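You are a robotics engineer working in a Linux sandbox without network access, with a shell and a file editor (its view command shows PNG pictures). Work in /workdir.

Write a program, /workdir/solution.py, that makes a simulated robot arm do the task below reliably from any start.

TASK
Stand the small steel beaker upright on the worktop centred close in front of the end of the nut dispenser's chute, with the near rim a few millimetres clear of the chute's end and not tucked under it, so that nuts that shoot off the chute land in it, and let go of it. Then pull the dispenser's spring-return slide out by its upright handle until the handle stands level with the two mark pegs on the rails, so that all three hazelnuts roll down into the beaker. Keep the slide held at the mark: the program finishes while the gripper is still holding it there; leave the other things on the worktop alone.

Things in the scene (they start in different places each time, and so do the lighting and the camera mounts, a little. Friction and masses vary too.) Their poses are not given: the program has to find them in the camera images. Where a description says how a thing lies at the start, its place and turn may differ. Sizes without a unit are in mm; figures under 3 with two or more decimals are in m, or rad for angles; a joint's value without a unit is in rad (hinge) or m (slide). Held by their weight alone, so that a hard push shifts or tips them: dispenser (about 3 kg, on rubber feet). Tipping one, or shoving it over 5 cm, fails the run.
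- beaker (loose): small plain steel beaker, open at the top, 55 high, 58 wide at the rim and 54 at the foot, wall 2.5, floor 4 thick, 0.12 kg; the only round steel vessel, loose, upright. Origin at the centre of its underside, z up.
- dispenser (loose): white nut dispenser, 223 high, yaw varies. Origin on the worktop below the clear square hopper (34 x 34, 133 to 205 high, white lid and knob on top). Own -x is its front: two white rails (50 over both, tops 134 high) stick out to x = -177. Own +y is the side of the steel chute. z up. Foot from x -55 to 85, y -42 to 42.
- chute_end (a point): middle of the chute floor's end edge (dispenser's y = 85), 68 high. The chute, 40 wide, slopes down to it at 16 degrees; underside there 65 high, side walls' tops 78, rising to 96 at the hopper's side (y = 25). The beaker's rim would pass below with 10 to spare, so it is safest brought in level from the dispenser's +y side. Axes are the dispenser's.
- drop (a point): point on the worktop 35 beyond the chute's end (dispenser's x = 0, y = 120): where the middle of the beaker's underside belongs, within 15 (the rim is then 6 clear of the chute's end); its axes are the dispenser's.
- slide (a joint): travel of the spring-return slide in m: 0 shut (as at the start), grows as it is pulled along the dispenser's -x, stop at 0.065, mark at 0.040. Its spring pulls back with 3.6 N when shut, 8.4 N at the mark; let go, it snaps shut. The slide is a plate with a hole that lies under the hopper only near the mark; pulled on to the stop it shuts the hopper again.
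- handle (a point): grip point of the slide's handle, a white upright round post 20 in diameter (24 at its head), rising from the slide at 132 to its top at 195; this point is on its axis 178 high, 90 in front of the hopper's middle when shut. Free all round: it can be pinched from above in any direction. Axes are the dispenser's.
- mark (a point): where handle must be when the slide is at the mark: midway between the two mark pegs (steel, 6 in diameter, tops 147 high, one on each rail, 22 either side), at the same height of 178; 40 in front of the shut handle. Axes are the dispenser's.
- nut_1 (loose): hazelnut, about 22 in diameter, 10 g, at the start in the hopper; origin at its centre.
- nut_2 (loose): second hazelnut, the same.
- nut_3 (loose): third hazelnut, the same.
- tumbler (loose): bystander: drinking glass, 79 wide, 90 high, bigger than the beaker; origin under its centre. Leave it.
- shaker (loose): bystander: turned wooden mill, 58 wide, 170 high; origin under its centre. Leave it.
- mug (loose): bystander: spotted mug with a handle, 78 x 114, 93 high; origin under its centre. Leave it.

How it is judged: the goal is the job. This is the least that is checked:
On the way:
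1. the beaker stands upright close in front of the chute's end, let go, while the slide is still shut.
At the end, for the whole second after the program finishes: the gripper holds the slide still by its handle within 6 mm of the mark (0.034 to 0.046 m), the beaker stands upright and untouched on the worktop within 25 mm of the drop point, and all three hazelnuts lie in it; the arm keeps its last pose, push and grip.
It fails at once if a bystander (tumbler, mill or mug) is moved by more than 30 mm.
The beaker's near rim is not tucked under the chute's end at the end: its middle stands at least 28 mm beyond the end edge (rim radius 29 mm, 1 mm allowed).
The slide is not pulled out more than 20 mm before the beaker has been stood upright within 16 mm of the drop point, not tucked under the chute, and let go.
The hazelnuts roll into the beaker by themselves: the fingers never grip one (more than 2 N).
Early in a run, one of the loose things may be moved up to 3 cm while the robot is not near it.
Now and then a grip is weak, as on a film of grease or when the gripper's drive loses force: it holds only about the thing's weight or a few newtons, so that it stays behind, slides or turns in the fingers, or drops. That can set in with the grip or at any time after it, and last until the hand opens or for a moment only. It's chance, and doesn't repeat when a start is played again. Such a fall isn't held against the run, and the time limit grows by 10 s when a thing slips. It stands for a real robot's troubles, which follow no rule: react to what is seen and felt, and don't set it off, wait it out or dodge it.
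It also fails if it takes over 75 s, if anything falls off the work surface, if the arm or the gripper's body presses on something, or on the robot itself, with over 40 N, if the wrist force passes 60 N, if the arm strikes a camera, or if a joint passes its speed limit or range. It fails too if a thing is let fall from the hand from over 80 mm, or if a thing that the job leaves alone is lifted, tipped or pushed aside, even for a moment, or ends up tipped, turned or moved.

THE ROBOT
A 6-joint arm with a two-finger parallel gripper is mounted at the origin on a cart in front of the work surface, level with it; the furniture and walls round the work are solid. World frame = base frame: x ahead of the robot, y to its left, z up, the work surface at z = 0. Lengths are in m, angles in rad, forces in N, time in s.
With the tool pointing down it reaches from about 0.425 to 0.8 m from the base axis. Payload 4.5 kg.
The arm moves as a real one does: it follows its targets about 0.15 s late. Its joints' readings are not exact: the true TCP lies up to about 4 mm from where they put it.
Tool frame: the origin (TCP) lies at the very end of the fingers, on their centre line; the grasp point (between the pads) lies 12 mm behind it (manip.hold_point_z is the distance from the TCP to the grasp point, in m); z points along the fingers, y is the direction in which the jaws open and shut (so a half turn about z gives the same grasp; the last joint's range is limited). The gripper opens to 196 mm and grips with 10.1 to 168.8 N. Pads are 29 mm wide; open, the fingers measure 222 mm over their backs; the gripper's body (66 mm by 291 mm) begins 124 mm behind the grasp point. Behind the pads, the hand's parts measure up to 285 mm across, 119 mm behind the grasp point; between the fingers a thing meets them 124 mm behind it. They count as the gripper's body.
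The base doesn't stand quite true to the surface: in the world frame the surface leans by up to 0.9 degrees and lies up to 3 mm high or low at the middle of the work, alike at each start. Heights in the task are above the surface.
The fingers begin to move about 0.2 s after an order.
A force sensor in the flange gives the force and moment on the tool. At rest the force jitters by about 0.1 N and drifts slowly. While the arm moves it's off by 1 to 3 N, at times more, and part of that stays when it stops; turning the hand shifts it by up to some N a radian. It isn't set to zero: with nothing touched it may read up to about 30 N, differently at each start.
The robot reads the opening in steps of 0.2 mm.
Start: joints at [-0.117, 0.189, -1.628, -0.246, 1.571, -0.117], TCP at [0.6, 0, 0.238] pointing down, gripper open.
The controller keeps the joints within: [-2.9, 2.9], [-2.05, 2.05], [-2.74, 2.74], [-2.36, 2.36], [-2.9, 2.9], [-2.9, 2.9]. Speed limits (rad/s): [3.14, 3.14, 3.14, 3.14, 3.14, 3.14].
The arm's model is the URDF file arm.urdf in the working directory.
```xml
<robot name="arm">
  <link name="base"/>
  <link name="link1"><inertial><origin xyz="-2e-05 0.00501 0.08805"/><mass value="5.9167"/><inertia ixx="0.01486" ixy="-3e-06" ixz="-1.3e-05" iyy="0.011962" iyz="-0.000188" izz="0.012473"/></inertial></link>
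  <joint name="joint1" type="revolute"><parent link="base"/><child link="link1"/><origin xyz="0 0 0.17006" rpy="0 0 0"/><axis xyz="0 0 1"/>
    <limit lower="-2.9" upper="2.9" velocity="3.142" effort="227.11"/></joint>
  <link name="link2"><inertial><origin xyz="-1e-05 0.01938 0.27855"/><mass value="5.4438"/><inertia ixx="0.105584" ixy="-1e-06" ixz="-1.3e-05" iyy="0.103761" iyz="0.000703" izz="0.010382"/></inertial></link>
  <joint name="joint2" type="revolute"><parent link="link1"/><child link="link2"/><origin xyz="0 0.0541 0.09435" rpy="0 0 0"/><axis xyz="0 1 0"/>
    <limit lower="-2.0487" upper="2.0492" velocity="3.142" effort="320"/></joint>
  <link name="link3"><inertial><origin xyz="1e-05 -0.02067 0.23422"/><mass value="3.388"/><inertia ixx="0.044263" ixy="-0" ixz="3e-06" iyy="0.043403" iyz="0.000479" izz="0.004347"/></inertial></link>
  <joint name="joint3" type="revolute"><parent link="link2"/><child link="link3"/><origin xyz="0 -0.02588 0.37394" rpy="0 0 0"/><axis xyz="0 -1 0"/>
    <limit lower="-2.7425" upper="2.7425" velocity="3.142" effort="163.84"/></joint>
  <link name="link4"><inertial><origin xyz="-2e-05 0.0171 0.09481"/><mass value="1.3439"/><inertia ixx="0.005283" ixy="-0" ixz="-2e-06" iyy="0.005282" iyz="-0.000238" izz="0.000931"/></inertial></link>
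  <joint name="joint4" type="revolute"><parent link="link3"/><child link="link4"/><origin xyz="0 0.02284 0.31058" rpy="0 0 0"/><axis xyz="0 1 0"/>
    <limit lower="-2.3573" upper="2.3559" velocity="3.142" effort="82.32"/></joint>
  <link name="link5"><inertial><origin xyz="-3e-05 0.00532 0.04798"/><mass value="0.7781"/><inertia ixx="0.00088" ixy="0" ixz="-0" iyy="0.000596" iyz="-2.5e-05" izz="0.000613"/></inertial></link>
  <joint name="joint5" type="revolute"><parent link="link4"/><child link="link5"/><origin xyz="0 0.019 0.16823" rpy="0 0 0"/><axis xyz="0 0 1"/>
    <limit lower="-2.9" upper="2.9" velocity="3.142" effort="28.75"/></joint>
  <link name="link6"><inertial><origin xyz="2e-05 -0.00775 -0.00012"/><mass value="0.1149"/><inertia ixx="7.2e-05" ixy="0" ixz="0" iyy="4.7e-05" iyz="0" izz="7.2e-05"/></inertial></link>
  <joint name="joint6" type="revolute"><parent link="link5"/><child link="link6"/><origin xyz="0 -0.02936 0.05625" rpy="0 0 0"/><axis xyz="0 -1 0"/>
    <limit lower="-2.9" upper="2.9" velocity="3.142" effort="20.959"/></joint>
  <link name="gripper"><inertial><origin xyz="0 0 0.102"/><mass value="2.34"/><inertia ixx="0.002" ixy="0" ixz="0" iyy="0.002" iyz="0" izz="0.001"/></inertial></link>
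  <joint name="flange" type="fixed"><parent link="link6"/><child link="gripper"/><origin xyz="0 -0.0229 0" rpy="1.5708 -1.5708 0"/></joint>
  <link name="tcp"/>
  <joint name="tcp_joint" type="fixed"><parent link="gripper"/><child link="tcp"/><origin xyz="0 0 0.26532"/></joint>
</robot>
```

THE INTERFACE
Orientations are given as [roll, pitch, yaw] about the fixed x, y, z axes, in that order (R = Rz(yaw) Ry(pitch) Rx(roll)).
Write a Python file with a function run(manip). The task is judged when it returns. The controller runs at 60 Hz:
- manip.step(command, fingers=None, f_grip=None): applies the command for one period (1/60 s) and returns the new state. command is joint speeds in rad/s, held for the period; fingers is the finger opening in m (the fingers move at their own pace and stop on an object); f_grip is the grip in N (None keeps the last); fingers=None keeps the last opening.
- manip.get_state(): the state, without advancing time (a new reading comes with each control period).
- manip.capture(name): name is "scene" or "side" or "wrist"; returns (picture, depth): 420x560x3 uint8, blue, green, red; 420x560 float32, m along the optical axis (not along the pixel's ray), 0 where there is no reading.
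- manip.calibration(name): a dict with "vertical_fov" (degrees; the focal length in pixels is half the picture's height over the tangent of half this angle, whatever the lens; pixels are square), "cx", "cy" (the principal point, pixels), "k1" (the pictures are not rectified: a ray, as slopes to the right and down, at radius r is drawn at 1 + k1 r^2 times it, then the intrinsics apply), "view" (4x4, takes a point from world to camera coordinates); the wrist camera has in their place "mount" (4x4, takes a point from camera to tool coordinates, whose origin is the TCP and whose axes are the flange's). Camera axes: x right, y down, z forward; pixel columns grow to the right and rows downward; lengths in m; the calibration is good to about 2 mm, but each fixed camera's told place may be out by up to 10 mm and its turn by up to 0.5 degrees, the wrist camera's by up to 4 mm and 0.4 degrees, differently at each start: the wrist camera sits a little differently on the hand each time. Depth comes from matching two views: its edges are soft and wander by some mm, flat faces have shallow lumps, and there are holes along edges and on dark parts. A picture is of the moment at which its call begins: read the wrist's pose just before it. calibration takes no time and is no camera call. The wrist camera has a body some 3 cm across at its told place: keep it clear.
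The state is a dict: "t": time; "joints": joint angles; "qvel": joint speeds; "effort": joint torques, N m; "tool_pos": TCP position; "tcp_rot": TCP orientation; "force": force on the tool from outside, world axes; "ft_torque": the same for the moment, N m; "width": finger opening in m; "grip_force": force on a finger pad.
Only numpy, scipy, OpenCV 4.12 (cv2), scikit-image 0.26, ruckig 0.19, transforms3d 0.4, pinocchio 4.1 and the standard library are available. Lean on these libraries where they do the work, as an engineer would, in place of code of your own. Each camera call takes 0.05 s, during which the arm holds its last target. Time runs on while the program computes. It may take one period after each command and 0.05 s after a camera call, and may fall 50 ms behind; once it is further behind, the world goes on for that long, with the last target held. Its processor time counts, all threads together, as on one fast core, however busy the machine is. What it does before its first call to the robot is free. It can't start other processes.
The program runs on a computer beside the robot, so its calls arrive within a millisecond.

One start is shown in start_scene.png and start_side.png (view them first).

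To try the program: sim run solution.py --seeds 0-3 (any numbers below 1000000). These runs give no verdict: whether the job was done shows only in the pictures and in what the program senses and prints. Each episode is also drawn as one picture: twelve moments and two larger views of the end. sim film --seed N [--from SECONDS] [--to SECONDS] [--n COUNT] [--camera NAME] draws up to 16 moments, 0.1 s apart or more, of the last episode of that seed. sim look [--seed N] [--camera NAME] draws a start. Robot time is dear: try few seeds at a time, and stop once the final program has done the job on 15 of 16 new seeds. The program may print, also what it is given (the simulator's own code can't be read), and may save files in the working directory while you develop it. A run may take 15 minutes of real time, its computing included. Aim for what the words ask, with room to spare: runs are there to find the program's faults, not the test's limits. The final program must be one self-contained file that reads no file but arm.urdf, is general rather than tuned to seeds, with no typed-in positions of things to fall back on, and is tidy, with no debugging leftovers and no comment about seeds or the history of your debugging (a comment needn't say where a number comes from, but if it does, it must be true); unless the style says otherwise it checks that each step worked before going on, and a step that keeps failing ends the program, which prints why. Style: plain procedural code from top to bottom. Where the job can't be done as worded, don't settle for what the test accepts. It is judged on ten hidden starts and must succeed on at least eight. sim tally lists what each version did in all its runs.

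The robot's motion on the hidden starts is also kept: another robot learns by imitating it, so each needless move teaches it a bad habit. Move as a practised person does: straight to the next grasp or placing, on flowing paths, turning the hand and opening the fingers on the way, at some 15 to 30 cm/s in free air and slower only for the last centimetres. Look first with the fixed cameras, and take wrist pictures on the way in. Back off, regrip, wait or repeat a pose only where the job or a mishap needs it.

View /workdir/start_scene.png

View /workdir/start_side.png

```bash
cd /workdir; ls -la; sim --help; sim run --help; sim look --help; sim film --help; nproc; python -V
```

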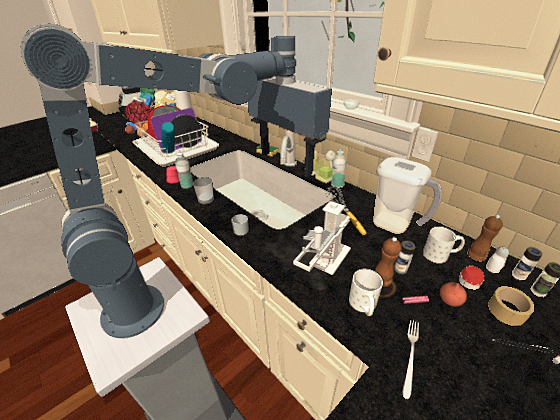

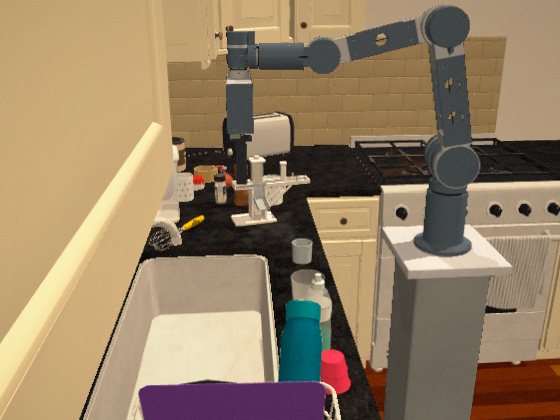

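```text
total 832
drwxr-xr-x  3 agent agent   4096 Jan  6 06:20 .
drwxr-xr-x 23 root  root    4096 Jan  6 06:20 ..
-rw-r--r--  1 agent agent   3059 Jan  1  1970 arm.urdf
drwxr-xr-x  2 agent agent   4096 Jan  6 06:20 pics
-rw-r--r--  1 agent agent 467132 Jan  1  1970 start_scene.png
-rw-r--r--  1 agent agent 364360 Jan  1  1970 start_side.png
usage: sim [-h] {run,look,film,tally} ...

positional arguments:
  {run,look,film,tally}

options:
  -h, --help            show this help message and exit
usage: sim run [-h] [--seeds SEEDS] [--film] program

positional arguments:
  program

options:
  -h, --help     show this help message and exit
  --seeds SEEDS
  --film
usage: sim look [-h] [--seed SEED] [--camera CAMERA]

options:
  -h, --help       show this help message and exit
  --seed SEED
  --camera CAMERA
usage: sim film [-h] [--seed SEED] [--from START] [--to STOP] [--n N]
                [--camera CAMERA]

options:
  -h, --help       show this help message and exit
  --seed SEED
  --from START
  --to STOP
  --n N
  --camera CAMERA
4
Python 3.13.15
```

```bash
cd /workdir; mkdir -p dev data; cat > dev/grab.py <<'E'
import numpy as np, pickle, time, os
def run(manip):
    d={'state':manip.get_state()}
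    for n in ('scene','side','wrist'):
        d[n]=(manip.capture(n),manip.calibration(n))
    d['again']={n:manip.capture(n) for n in ('scene','side','wrist')}
    k=len(os.listdir('/workdir/data'))
    pickle.dump(d,open(f'/workdir/data/s{k}_{os.getpid()}.pkl','wb'))
    print(d['state'], [d[n][1] for n in ('scene','side','wrist')], manip.hold_point_z, dir(manip))
E
time sim run dev/grab.py --seeds 0-5; ls data pics
```

```text
seed 0: ran (1.6 s)
  peaks (forces smoothed over 0.04 s; joint_speed as a share of its limit): {'wrist_N': 0.03, 'joint_speed': 0.0}
  printed:
    {'t': 0.0, 'joints': array([-0.11700712,  0.18927948, -1.62876638, -0.24562186,  1.57079426,
           -0.11700767]), 'qvel': array([ 0.00151591, -0.00071659, -0.00312971, -0.00094086, -0.0021701 ,
           -0.00020334]), 'effort': array([ 3.70770198e-01, -3.71835902e+01,  2.92673839e+01, -8.22192536e+00,
            3.82432206e-02,  5.51960489e-03]), 'tool_pos': array([5.99562413e-01, 6.66904257e-05, 2.37715742e-01]), 'tcp_rot': array([-3.14140469e+00,  1.61678976e-03,  6.96703665e-07]), 'force': array([ 2.44232277,  4.19444242, -6.99381445]), 'ft_torque': array([ 0.07754447, -0.06528222, -0.01153333]), 'grip_force': 0.0, 'width': 0.196578} [{'vertical_fov': 72.08290907123953, 'cx': 281.1377330062285, 'cy': 210.65196707130238, 'k1': -0.05267462080711113, 'view': array([[ 0.77242865, -0.63459355, -0.025397  , -0.41455473],
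           [-0.39062104, -0.44317378, -0.80685327,  0.2715417 ],
           [ 0.5007686 ,  0.63315719, -0.59020571,  0.83024343],
           [ 0.        ,  0.        ,  0.        ,  1.        ]])}, {'vertical_fov': 40.54946402841551, 'cx': 279.36839185664246, 'cy': 209.1741775662704, 'k1': -0.024275499716666694, 'view': array([[-0.99870022,  0.05024188, -0.0085799 ,  0.50408732],
           [ 0.02452218,  0.32606348, -0.94502977,  0.12210566],
           [-0.04468248, -0.94401184, -0.32687171,  1.72139333],
           [ 0.        ,  0.        ,  0.        ,  1.        ]])}, {'vertical_fov': 64.64006760551666, 'cx': 274.5329456337132, 'cy': 210.79298972112343, 'k1': -0.05193578395443666, 'mount': array([[ 1.02064069e-04, -9.76447921e-01, -2.15753211e-01,
             7.73101571e-02],
           [ 9.99999377e-01,  3.39479393e-04, -1.06334428e-03,
             1.37792353e-02],
           [ 1.11154408e-03, -2.15752968e-01,  9.76447347e-01,
            -2.44421430e-01],
           [ 0.00000000e+00,  0.00000000e+00,  0.00000000e+00,
             1.00000000e+00]])}] 0.0115 ['IKError', '__class__', '__delattr__', '__dict__', '__dir__', '__doc__', '__eq__', '__format__', '__ge__', '__getattribute__', '__getstate__', '__gt__', '__hash__', '__init__', '__init_subclass__', '__le__', '__lt__', '__module__', '__ne__', '__new__', '__reduce__', '__reduce_ex__', '__repr__', '__setattr__', '__sizeof__', '__str__', '__subclasshook__', '__weakref__', 'calibration', 'capture', 'get_state', 'hold_point_z', 'step']
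seed 1: ran (1.6 s)
  peaks (forces smoothed over 0.04 s; joint_speed as a share of its limit): {'wrist_N': 0.03, 'joint_speed': 0.0}
  printed:
    {'t': 0.0, 'joints': array([-0.11700355,  0.18928276, -1.62877137, -0.24562542,  1.57079527,
           -0.1169982 ]), 'qvel': array([-0.00049678,  0.00070222, -0.00270044,  0.00014933,  0.00343058,
            0.00233621]), 'effort': array([ 3.73762632e-01, -3.72016854e+01,  2.92742137e+01, -8.21987605e+00,
            5.34919995e-02,  1.28502503e-02]), 'tool_pos': array([5.99561536e-01, 6.92616490e-05, 2.37711968e-01]), 'tcp_rot': array([-3.14140315e+00,  1.62134820e-03, -5.18772247e-06]), 'force': array([ 0.48656679, -4.35496501, -1.81306245]), 'ft_torque': array([-0.00871513,  0.02994045, -0.06556298]), 'grip_force': 0.0, 'width': 0.196578} [{'vertical_fov': 72.08290907123953, 'cx': 281.1377330062285, 'cy': 210.65196707130238, 'k1': -0.05267462080711113, 'view': array([[ 0.77585305, -0.63091252,  0.0011973 , -0.43226541],
           [-0.36886558, -0.45514362, -0.81042117,  0.28018162],
           [ 0.5118498 ,  0.62832609, -0.58584648,  0.8016034 ],
           [ 0.        ,  0.        ,  0.        ,  1.        ]])}, {'vertical_fov': 40.54946402841551, 'cx': 279.36839185664246, 'cy': 209.1741775662704, 'k1': -0.024275499716666694, 'view': array([[-0.99796587,  0.06352951, -0.0053024 ,  0.49822069],
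           [ 0.02650695,  0.33786546, -0.94082108,  0.11979486],
           [-0.05797841, -0.93904788, -0.33886218,  1.74304556],
           [ 0.        ,  0.        ,  0.        ,  1.        ]])}, {'vertical_fov': 64.64006760551666, 'cx': 274.5329456337132, 'cy': 210.79298972112343, 'k1': -0.05193578395443666, 'mount': array([[ 1.02064069e-04, -9.76447921e-01, -2.15753211e-01,
             7.73106300e-02],
           [ 9.99999377e-01,  3.39479393e-04, -1.06334428e-03,
             1.37757412e-02],
           [ 1.11154408e-03, -2.15752968e-01,  9.76447347e-01,
            -2.44417966e-01],
           [ 0.00000000e+00,  0.00000000e+00,  0.00000000e+00,
             1.00000000e+00]])}] 0.0115 ['IKError', '__class__', '__delattr__', '__dict__', '__dir__', '__doc__', '__eq__', '__format__', '__ge__', '__getattribute__', '__getstate__', '__gt__', '__hash__', '__init__', '__init_subclass__', '__le__', '__lt__', '__module__', '__ne__', '__new__', '__reduce__', '__reduce_ex__', '__repr__', '__setattr__', '__sizeof__', '__str__', '__subclasshook__', '__weakref__', 'calibration', 'capture', 'get_state', 'hold_point_z', 'step']
seed 2: ran (1.6 s)
  peaks (forces smoothed over 0.04 s; joint_speed as a share of its limit): {'wrist_N': 0.03, 'joint_speed': 0.0}
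  printed:
    {'t': 0.0, 'joints': array([-0.11699873,  0.18928288, -1.62876907, -0.2456222 ,  1.57079138,
           -0.11699533]), 'qvel': array([-0.00085973, -0.00111496,  0.00163579,  0.00132059,  0.00202031,
           -0.00234346]), 'effort': array([ 3.70819771e-01, -3.72138492e+01,  2.92668447e+01, -8.22220045e+00,
            3.94953499e-02, -9.94026018e-03]), 'tool_pos': array([5.99561269e-01, 7.09354572e-05, 2.37712380e-01]), 'tcp_rot': array([-3.14140690e+00,  1.62284488e-03, -3.24221695e-06]), 'force': array([-0.18707367, -1.36658669, -6.09671837]), 'ft_torque': array([ 0.10403535, -0.00951201, -0.00033994]), 'grip_force': 0.0, 'width': 0.196578} [{'vertical_fov': 72.08290907123953, 'cx': 281.1377330062285, 'cy': 210.65196707130238, 'k1': -0.05267462080711113, 'view': array([[ 0.78014672, -0.62556968,  0.00580259, -0.42393759],
           [-0.36807167, -0.46648201, -0.80431199,  0.25685507],
           [ 0.50586   ,  0.62534559, -0.59417889,  0.83163116],
           [ 0.        ,  0.        ,  0.        ,  1.        ]])}, {'vertical_fov': 40.54946402841551, 'cx': 279.36839185664246, 'cy': 209.1741775662704, 'k1': -0.024275499716666694, 'view': array([[-0.99827502,  0.05372214, -0.02368373,  0.53293655],
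           [ 0.04046749,  0.33734455, -0.94051105,  0.10877759],
           [-0.04253669, -0.93984711, -0.33893663,  1.73153101],
           [ 0.        ,  0.        ,  0.        ,  1.        ]])}, {'vertical_fov': 64.64006760551666, 'cx': 274.5329456337132, 'cy': 210.79298972112343, 'k1': -0.05193578395443666, 'mount': array([[ 1.02064069e-04, -9.76447921e-01, -2.15753211e-01,
             7.73128267e-02],
           [ 9.99999377e-01,  3.39479393e-04, -1.06334428e-03,
             1.37761773e-02],
           [ 1.11154408e-03, -2.15752968e-01,  9.76447347e-01,
            -2.44416186e-01],
           [ 0.00000000e+00,  0.00000000e+00,  0.00000000e+00,
             1.00000000e+00]])}] 0.0115 ['IKError', '__class__', '__delattr__', '__dict__', '__dir__', '__doc__', '__eq__', '__format__', '__ge__', '__getattribute__', '__getstate__', '__gt__', '__hash__', '__init__', '__init_subclass__', '__le__', '__lt__', '__module__', '__ne__', '__new__', '__reduce__', '__reduce_ex__', '__repr__', '__setattr__', '__sizeof__', '__str__', '__subclasshook__', '__weakref__', 'calibration', 'capture', 'get_state', 'hold_point_z', 'step']
seed 3: ran (1.6 s)
  peaks (forces smoothed over 0.04 s; joint_speed as a share of its limit): {'wrist_N': 0.03, 'joint_speed': 0.0}
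  printed:
    {'t': 0.0, 'joints': array([-0.1170022 ,  0.18928224, -1.62877265, -0.2456226 ,  1.57080008,
           -0.11700009]), 'qvel': array([-0.00133905,  0.00164337,  0.00010347,  0.00189996, -0.00031823,
           -0.00165997]), 'effort': array([ 3.59270192e-01, -3.72342856e+01,  2.92637359e+01, -8.20671896e+00,
            4.60071050e-02, -1.97903908e-03]), 'tool_pos': array([5.99560339e-01, 7.17486928e-05, 2.37710978e-01]), 'tcp_rot': array([-3.14139795e+00,  1.62433328e-03, -1.95651374e-06]), 'force': array([2.08811985, 0.23123839, 0.66306332]), 'ft_torque': array([-0.00214768, -0.03142182,  0.00838642]), 'grip_force': 0.0, 'width': 0.196578} [{'vertical_fov': 72.08290907123953, 'cx': 281.1377330062285, 'cy': 210.65196707130238, 'k1': -0.05267462080711113, 'view': array([[ 0.80136393, -0.5975257 ,  0.02790869, -0.42220398],
           [-0.33364912, -0.48521944, -0.80823286,  0.26030166],
           [ 0.49648174,  0.63837695, -0.58820128,  0.8252874 ],
           [ 0.        ,  0.        ,  0.        ,  1.        ]])}, {'vertical_fov': 40.54946402841551, 'cx': 279.36839185664246, 'cy': 209.1741775662704, 'k1': -0.024275499716666694, 'view': array([[-0.99913612,  0.03304481,  0.02520046,  0.50719479],
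           [-0.01259555,  0.33708201, -0.94139103,  0.13923356],
           [-0.03960271, -0.94089519, -0.33637459,  1.72712795],
           [ 0.        ,  0.        ,  0.        ,  1.        ]])}, {'vertical_fov': 64.64006760551666, 'cx': 274.5329456337132, 'cy': 210.79298972112343, 'k1': -0.05193578395443666, 'mount': array([[ 1.02064069e-04, -9.76447921e-01, -2.15753211e-01,
             7.73120575e-02],
           [ 9.99999377e-01,  3.39479393e-04, -1.06334428e-03,
             1.37786698e-02],
           [ 1.11154408e-03, -2.15752968e-01,  9.76447347e-01,
            -2.44419074e-01],
           [ 0.00000000e+00,  0.00000000e+00,  0.00000000e+00,
             1.00000000e+00]])}] 0.0115 ['IKError', '__class__', '__delattr__', '__dict__', '__dir__', '__doc__', '__eq__', '__format__', '__ge__', '__getattribute__', '__getstate__', '__gt__', '__hash__', '__init__', '__init_subclass__', '__le__', '__lt__', '__module__', '__ne__', '__new__', '__reduce__', '__reduce_ex__', '__repr__', '__setattr__', '__sizeof__', '__str__', '__subclasshook__', '__weakref__', 'calibration', 'capture', 'get_state', 'hold_point_z', 'step']
seed 4: ran (1.6 s)
  peaks (forces smoothed over 0.04 s; joint_speed as a share of its limit): {'wrist_N': 0.03, 'joint_speed': 0.0}
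  printed:
    {'t': 0.0, 'joints': array([-0.1170027 ,  0.18928291, -1.62877008, -0.24561973,  1.57079602,
           -0.11700033]), 'qvel': array([-0.00025762,  0.00087836, -0.0010429 , -0.00102869, -0.00108661,
            0.00048899]), 'effort': array([ 3.68413218e-01, -3.72245560e+01,  2.92636741e+01, -8.21672816e+00,
            2.71544375e-02, -7.55143890e-03]), 'tool_pos': array([5.99560268e-01, 7.01548074e-05, 2.37711281e-01]), 'tcp_rot': array([-3.14140188e+00,  1.62577901e-03, -2.21483894e-06]), 'force': array([-5.46862376, -0.67537623, -1.52887348]), 'ft_torque': array([-0.00954669,  0.15098982, -0.02438434]), 'grip_force': 0.0, 'width': 0.196578} [{'vertical_fov': 72.08290907123953, 'cx': 281.1377330062285, 'cy': 210.65196707130238, 'k1': -0.05267462080711113, 'view': array([[ 0.77605503, -0.63063131,  0.00653716, -0.42698175],
           [-0.38443883, -0.48125669, -0.78778092,  0.26787913],
           [ 0.49994537,  0.60884821, -0.61592084,  0.82570704],
           [ 0.        ,  0.        ,  0.        ,  1.        ]])}, {'vertical_fov': 40.54946402841551, 'cx': 279.36839185664246, 'cy': 209.1741775662704, 'k1': -0.024275499716666694, 'view': array([[-0.99919443,  0.02701209,  0.02967897,  0.52021755],
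           [-0.0189958 ,  0.33310384, -0.94269878,  0.15612568],
           [-0.03535045, -0.94250315, -0.33232239,  1.73011087],
           [ 0.        ,  0.        ,  0.        ,  1.        ]])}, {'vertical_fov': 64.64006760551666, 'cx': 274.5329456337132, 'cy': 210.79298972112343, 'k1': -0.05193578395443666, 'mount': array([[ 1.02064069e-04, -9.76447921e-01, -2.15753211e-01,
             7.73095243e-02],
           [ 9.99999377e-01,  3.39479393e-04, -1.06334428e-03,
             1.37739264e-02],
           [ 1.11154408e-03, -2.15752968e-01,  9.76447347e-01,
            -2.44417503e-01],
           [ 0.00000000e+00,  0.00000000e+00,  0.00000000e+00,
             1.00000000e+00]])}] 0.0115 ['IKError', '__class__', '__delattr__', '__dict__', '__dir__', '__doc__', '__eq__', '__format__', '__ge__', '__getattribute__', '__getstate__', '__gt__', '__hash__', '__init__', '__init_subclass__', '__le__', '__lt__', '__module__', '__ne__', '__new__', '__reduce__', '__reduce_ex__', '__repr__', '__setattr__', '__sizeof__', '__str__', '__subclasshook__', '__weakref__', 'calibration', 'capture', 'get_state', 'hold_point_z', 'step']
seed 5: ran (1.6 s)
  peaks (forces smoothed over 0.04 s; joint_speed as a share of its limit): {'wrist_N': 0.03, 'joint_speed': 0.0}
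  printed:
    {'t': 0.0, 'joints': array([-0.11700193,  0.18927912, -1.62877101, -0.24562806,  1.5707967 ,
           -0.11700483]), 'qvel': array([ 0.00085135,  0.00326084, -0.001634  , -0.00232727,  0.00115376,
           -0.00024911]), 'effort': array([ 3.69778171e-01, -3.72498473e+01,  2.92498524e+01, -8.21036793e+00,
            2.34507686e-02,  6.42431139e-03]), 'tool_pos': array([5.99562658e-01, 7.05540167e-05, 2.37714916e-01]), 'tcp_rot': array([-3.14140250e+00,  1.61458777e-03,  3.05028987e-06]), 'force': array([ 0.75195414, -4.85786901, -1.02502439]), 'ft_torque': array([-0.33821157, -0.07232991,  0.08858854]), 'grip_force': 0.0, 'width': 0.196578} [{'vertical_fov': 72.08290907123953, 'cx': 281.1377330062285, 'cy': 210.65196707130238, 'k1': -0.05267462080711113, 'view': array([[ 0.76365997, -0.64558419, -0.00667125, -0.42213736],
           [-0.37398658, -0.43391768, -0.81966425,  0.30231981],
           [ 0.52626751,  0.62843974, -0.57280539,  0.7906595 ],
           [ 0.        ,  0.        ,  0.        ,  1.        ]])}, {'vertical_fov': 40.54946402841551, 'cx': 279.36839185664246, 'cy': 209.1741775662704, 'k1': -0.024275499716666694, 'view': array([[-0.99736198,  0.06984436, -0.01976978,  0.5074189 ],
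           [ 0.04235872,  0.33883195, -0.93989289,  0.10034514],
           [-0.05894758, -0.93825086, -0.34089662,  1.73026012],
           [ 0.        ,  0.        ,  0.        ,  1.        ]])}, {'vertical_fov': 64.64006760551666, 'cx': 274.5329456337132, 'cy': 210.79298972112343, 'k1': -0.05193578395443666, 'mount': array([[ 1.02064069e-04, -9.76447921e-01, -2.15753211e-01,
             7.73128577e-02],
           [ 9.99999377e-01,  3.39479393e-04, -1.06334428e-03,
             1.37786391e-02],
           [ 1.11154408e-03, -2.15752968e-01,  9.76447347e-01,
            -2.44418263e-01],
           [ 0.00000000e+00,  0.00000000e+00,  0.00000000e+00,
             1.00000000e+00]])}] 0.0115 ['IKError', '__class__', '__delattr__', '__dict__', '__dir__', '__doc__', '__eq__', '__format__', '__ge__', '__getattribute__', '__getstate__', '__gt__', '__hash__', '__init__', '__init_subclass__', '__le__', '__lt__', '__module__', '__ne__', '__new__', '__reduce__', '__reduce_ex__', '__repr__', '__setattr__', '__sizeof__', '__str__', '__subclasshook__', '__weakref__', 'calibration', 'capture', 'get_state', 'hold_point_z', 'step']
6 run
data:
s0_1005.pkl
s1_1000.pkl
s2_1007.pkl
s3_1003.pkl
s4_1042.pkl
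s5_1039.pkl

pics:

real	0m44.999s
user	0m0.038s
sys	0m0.005s
```

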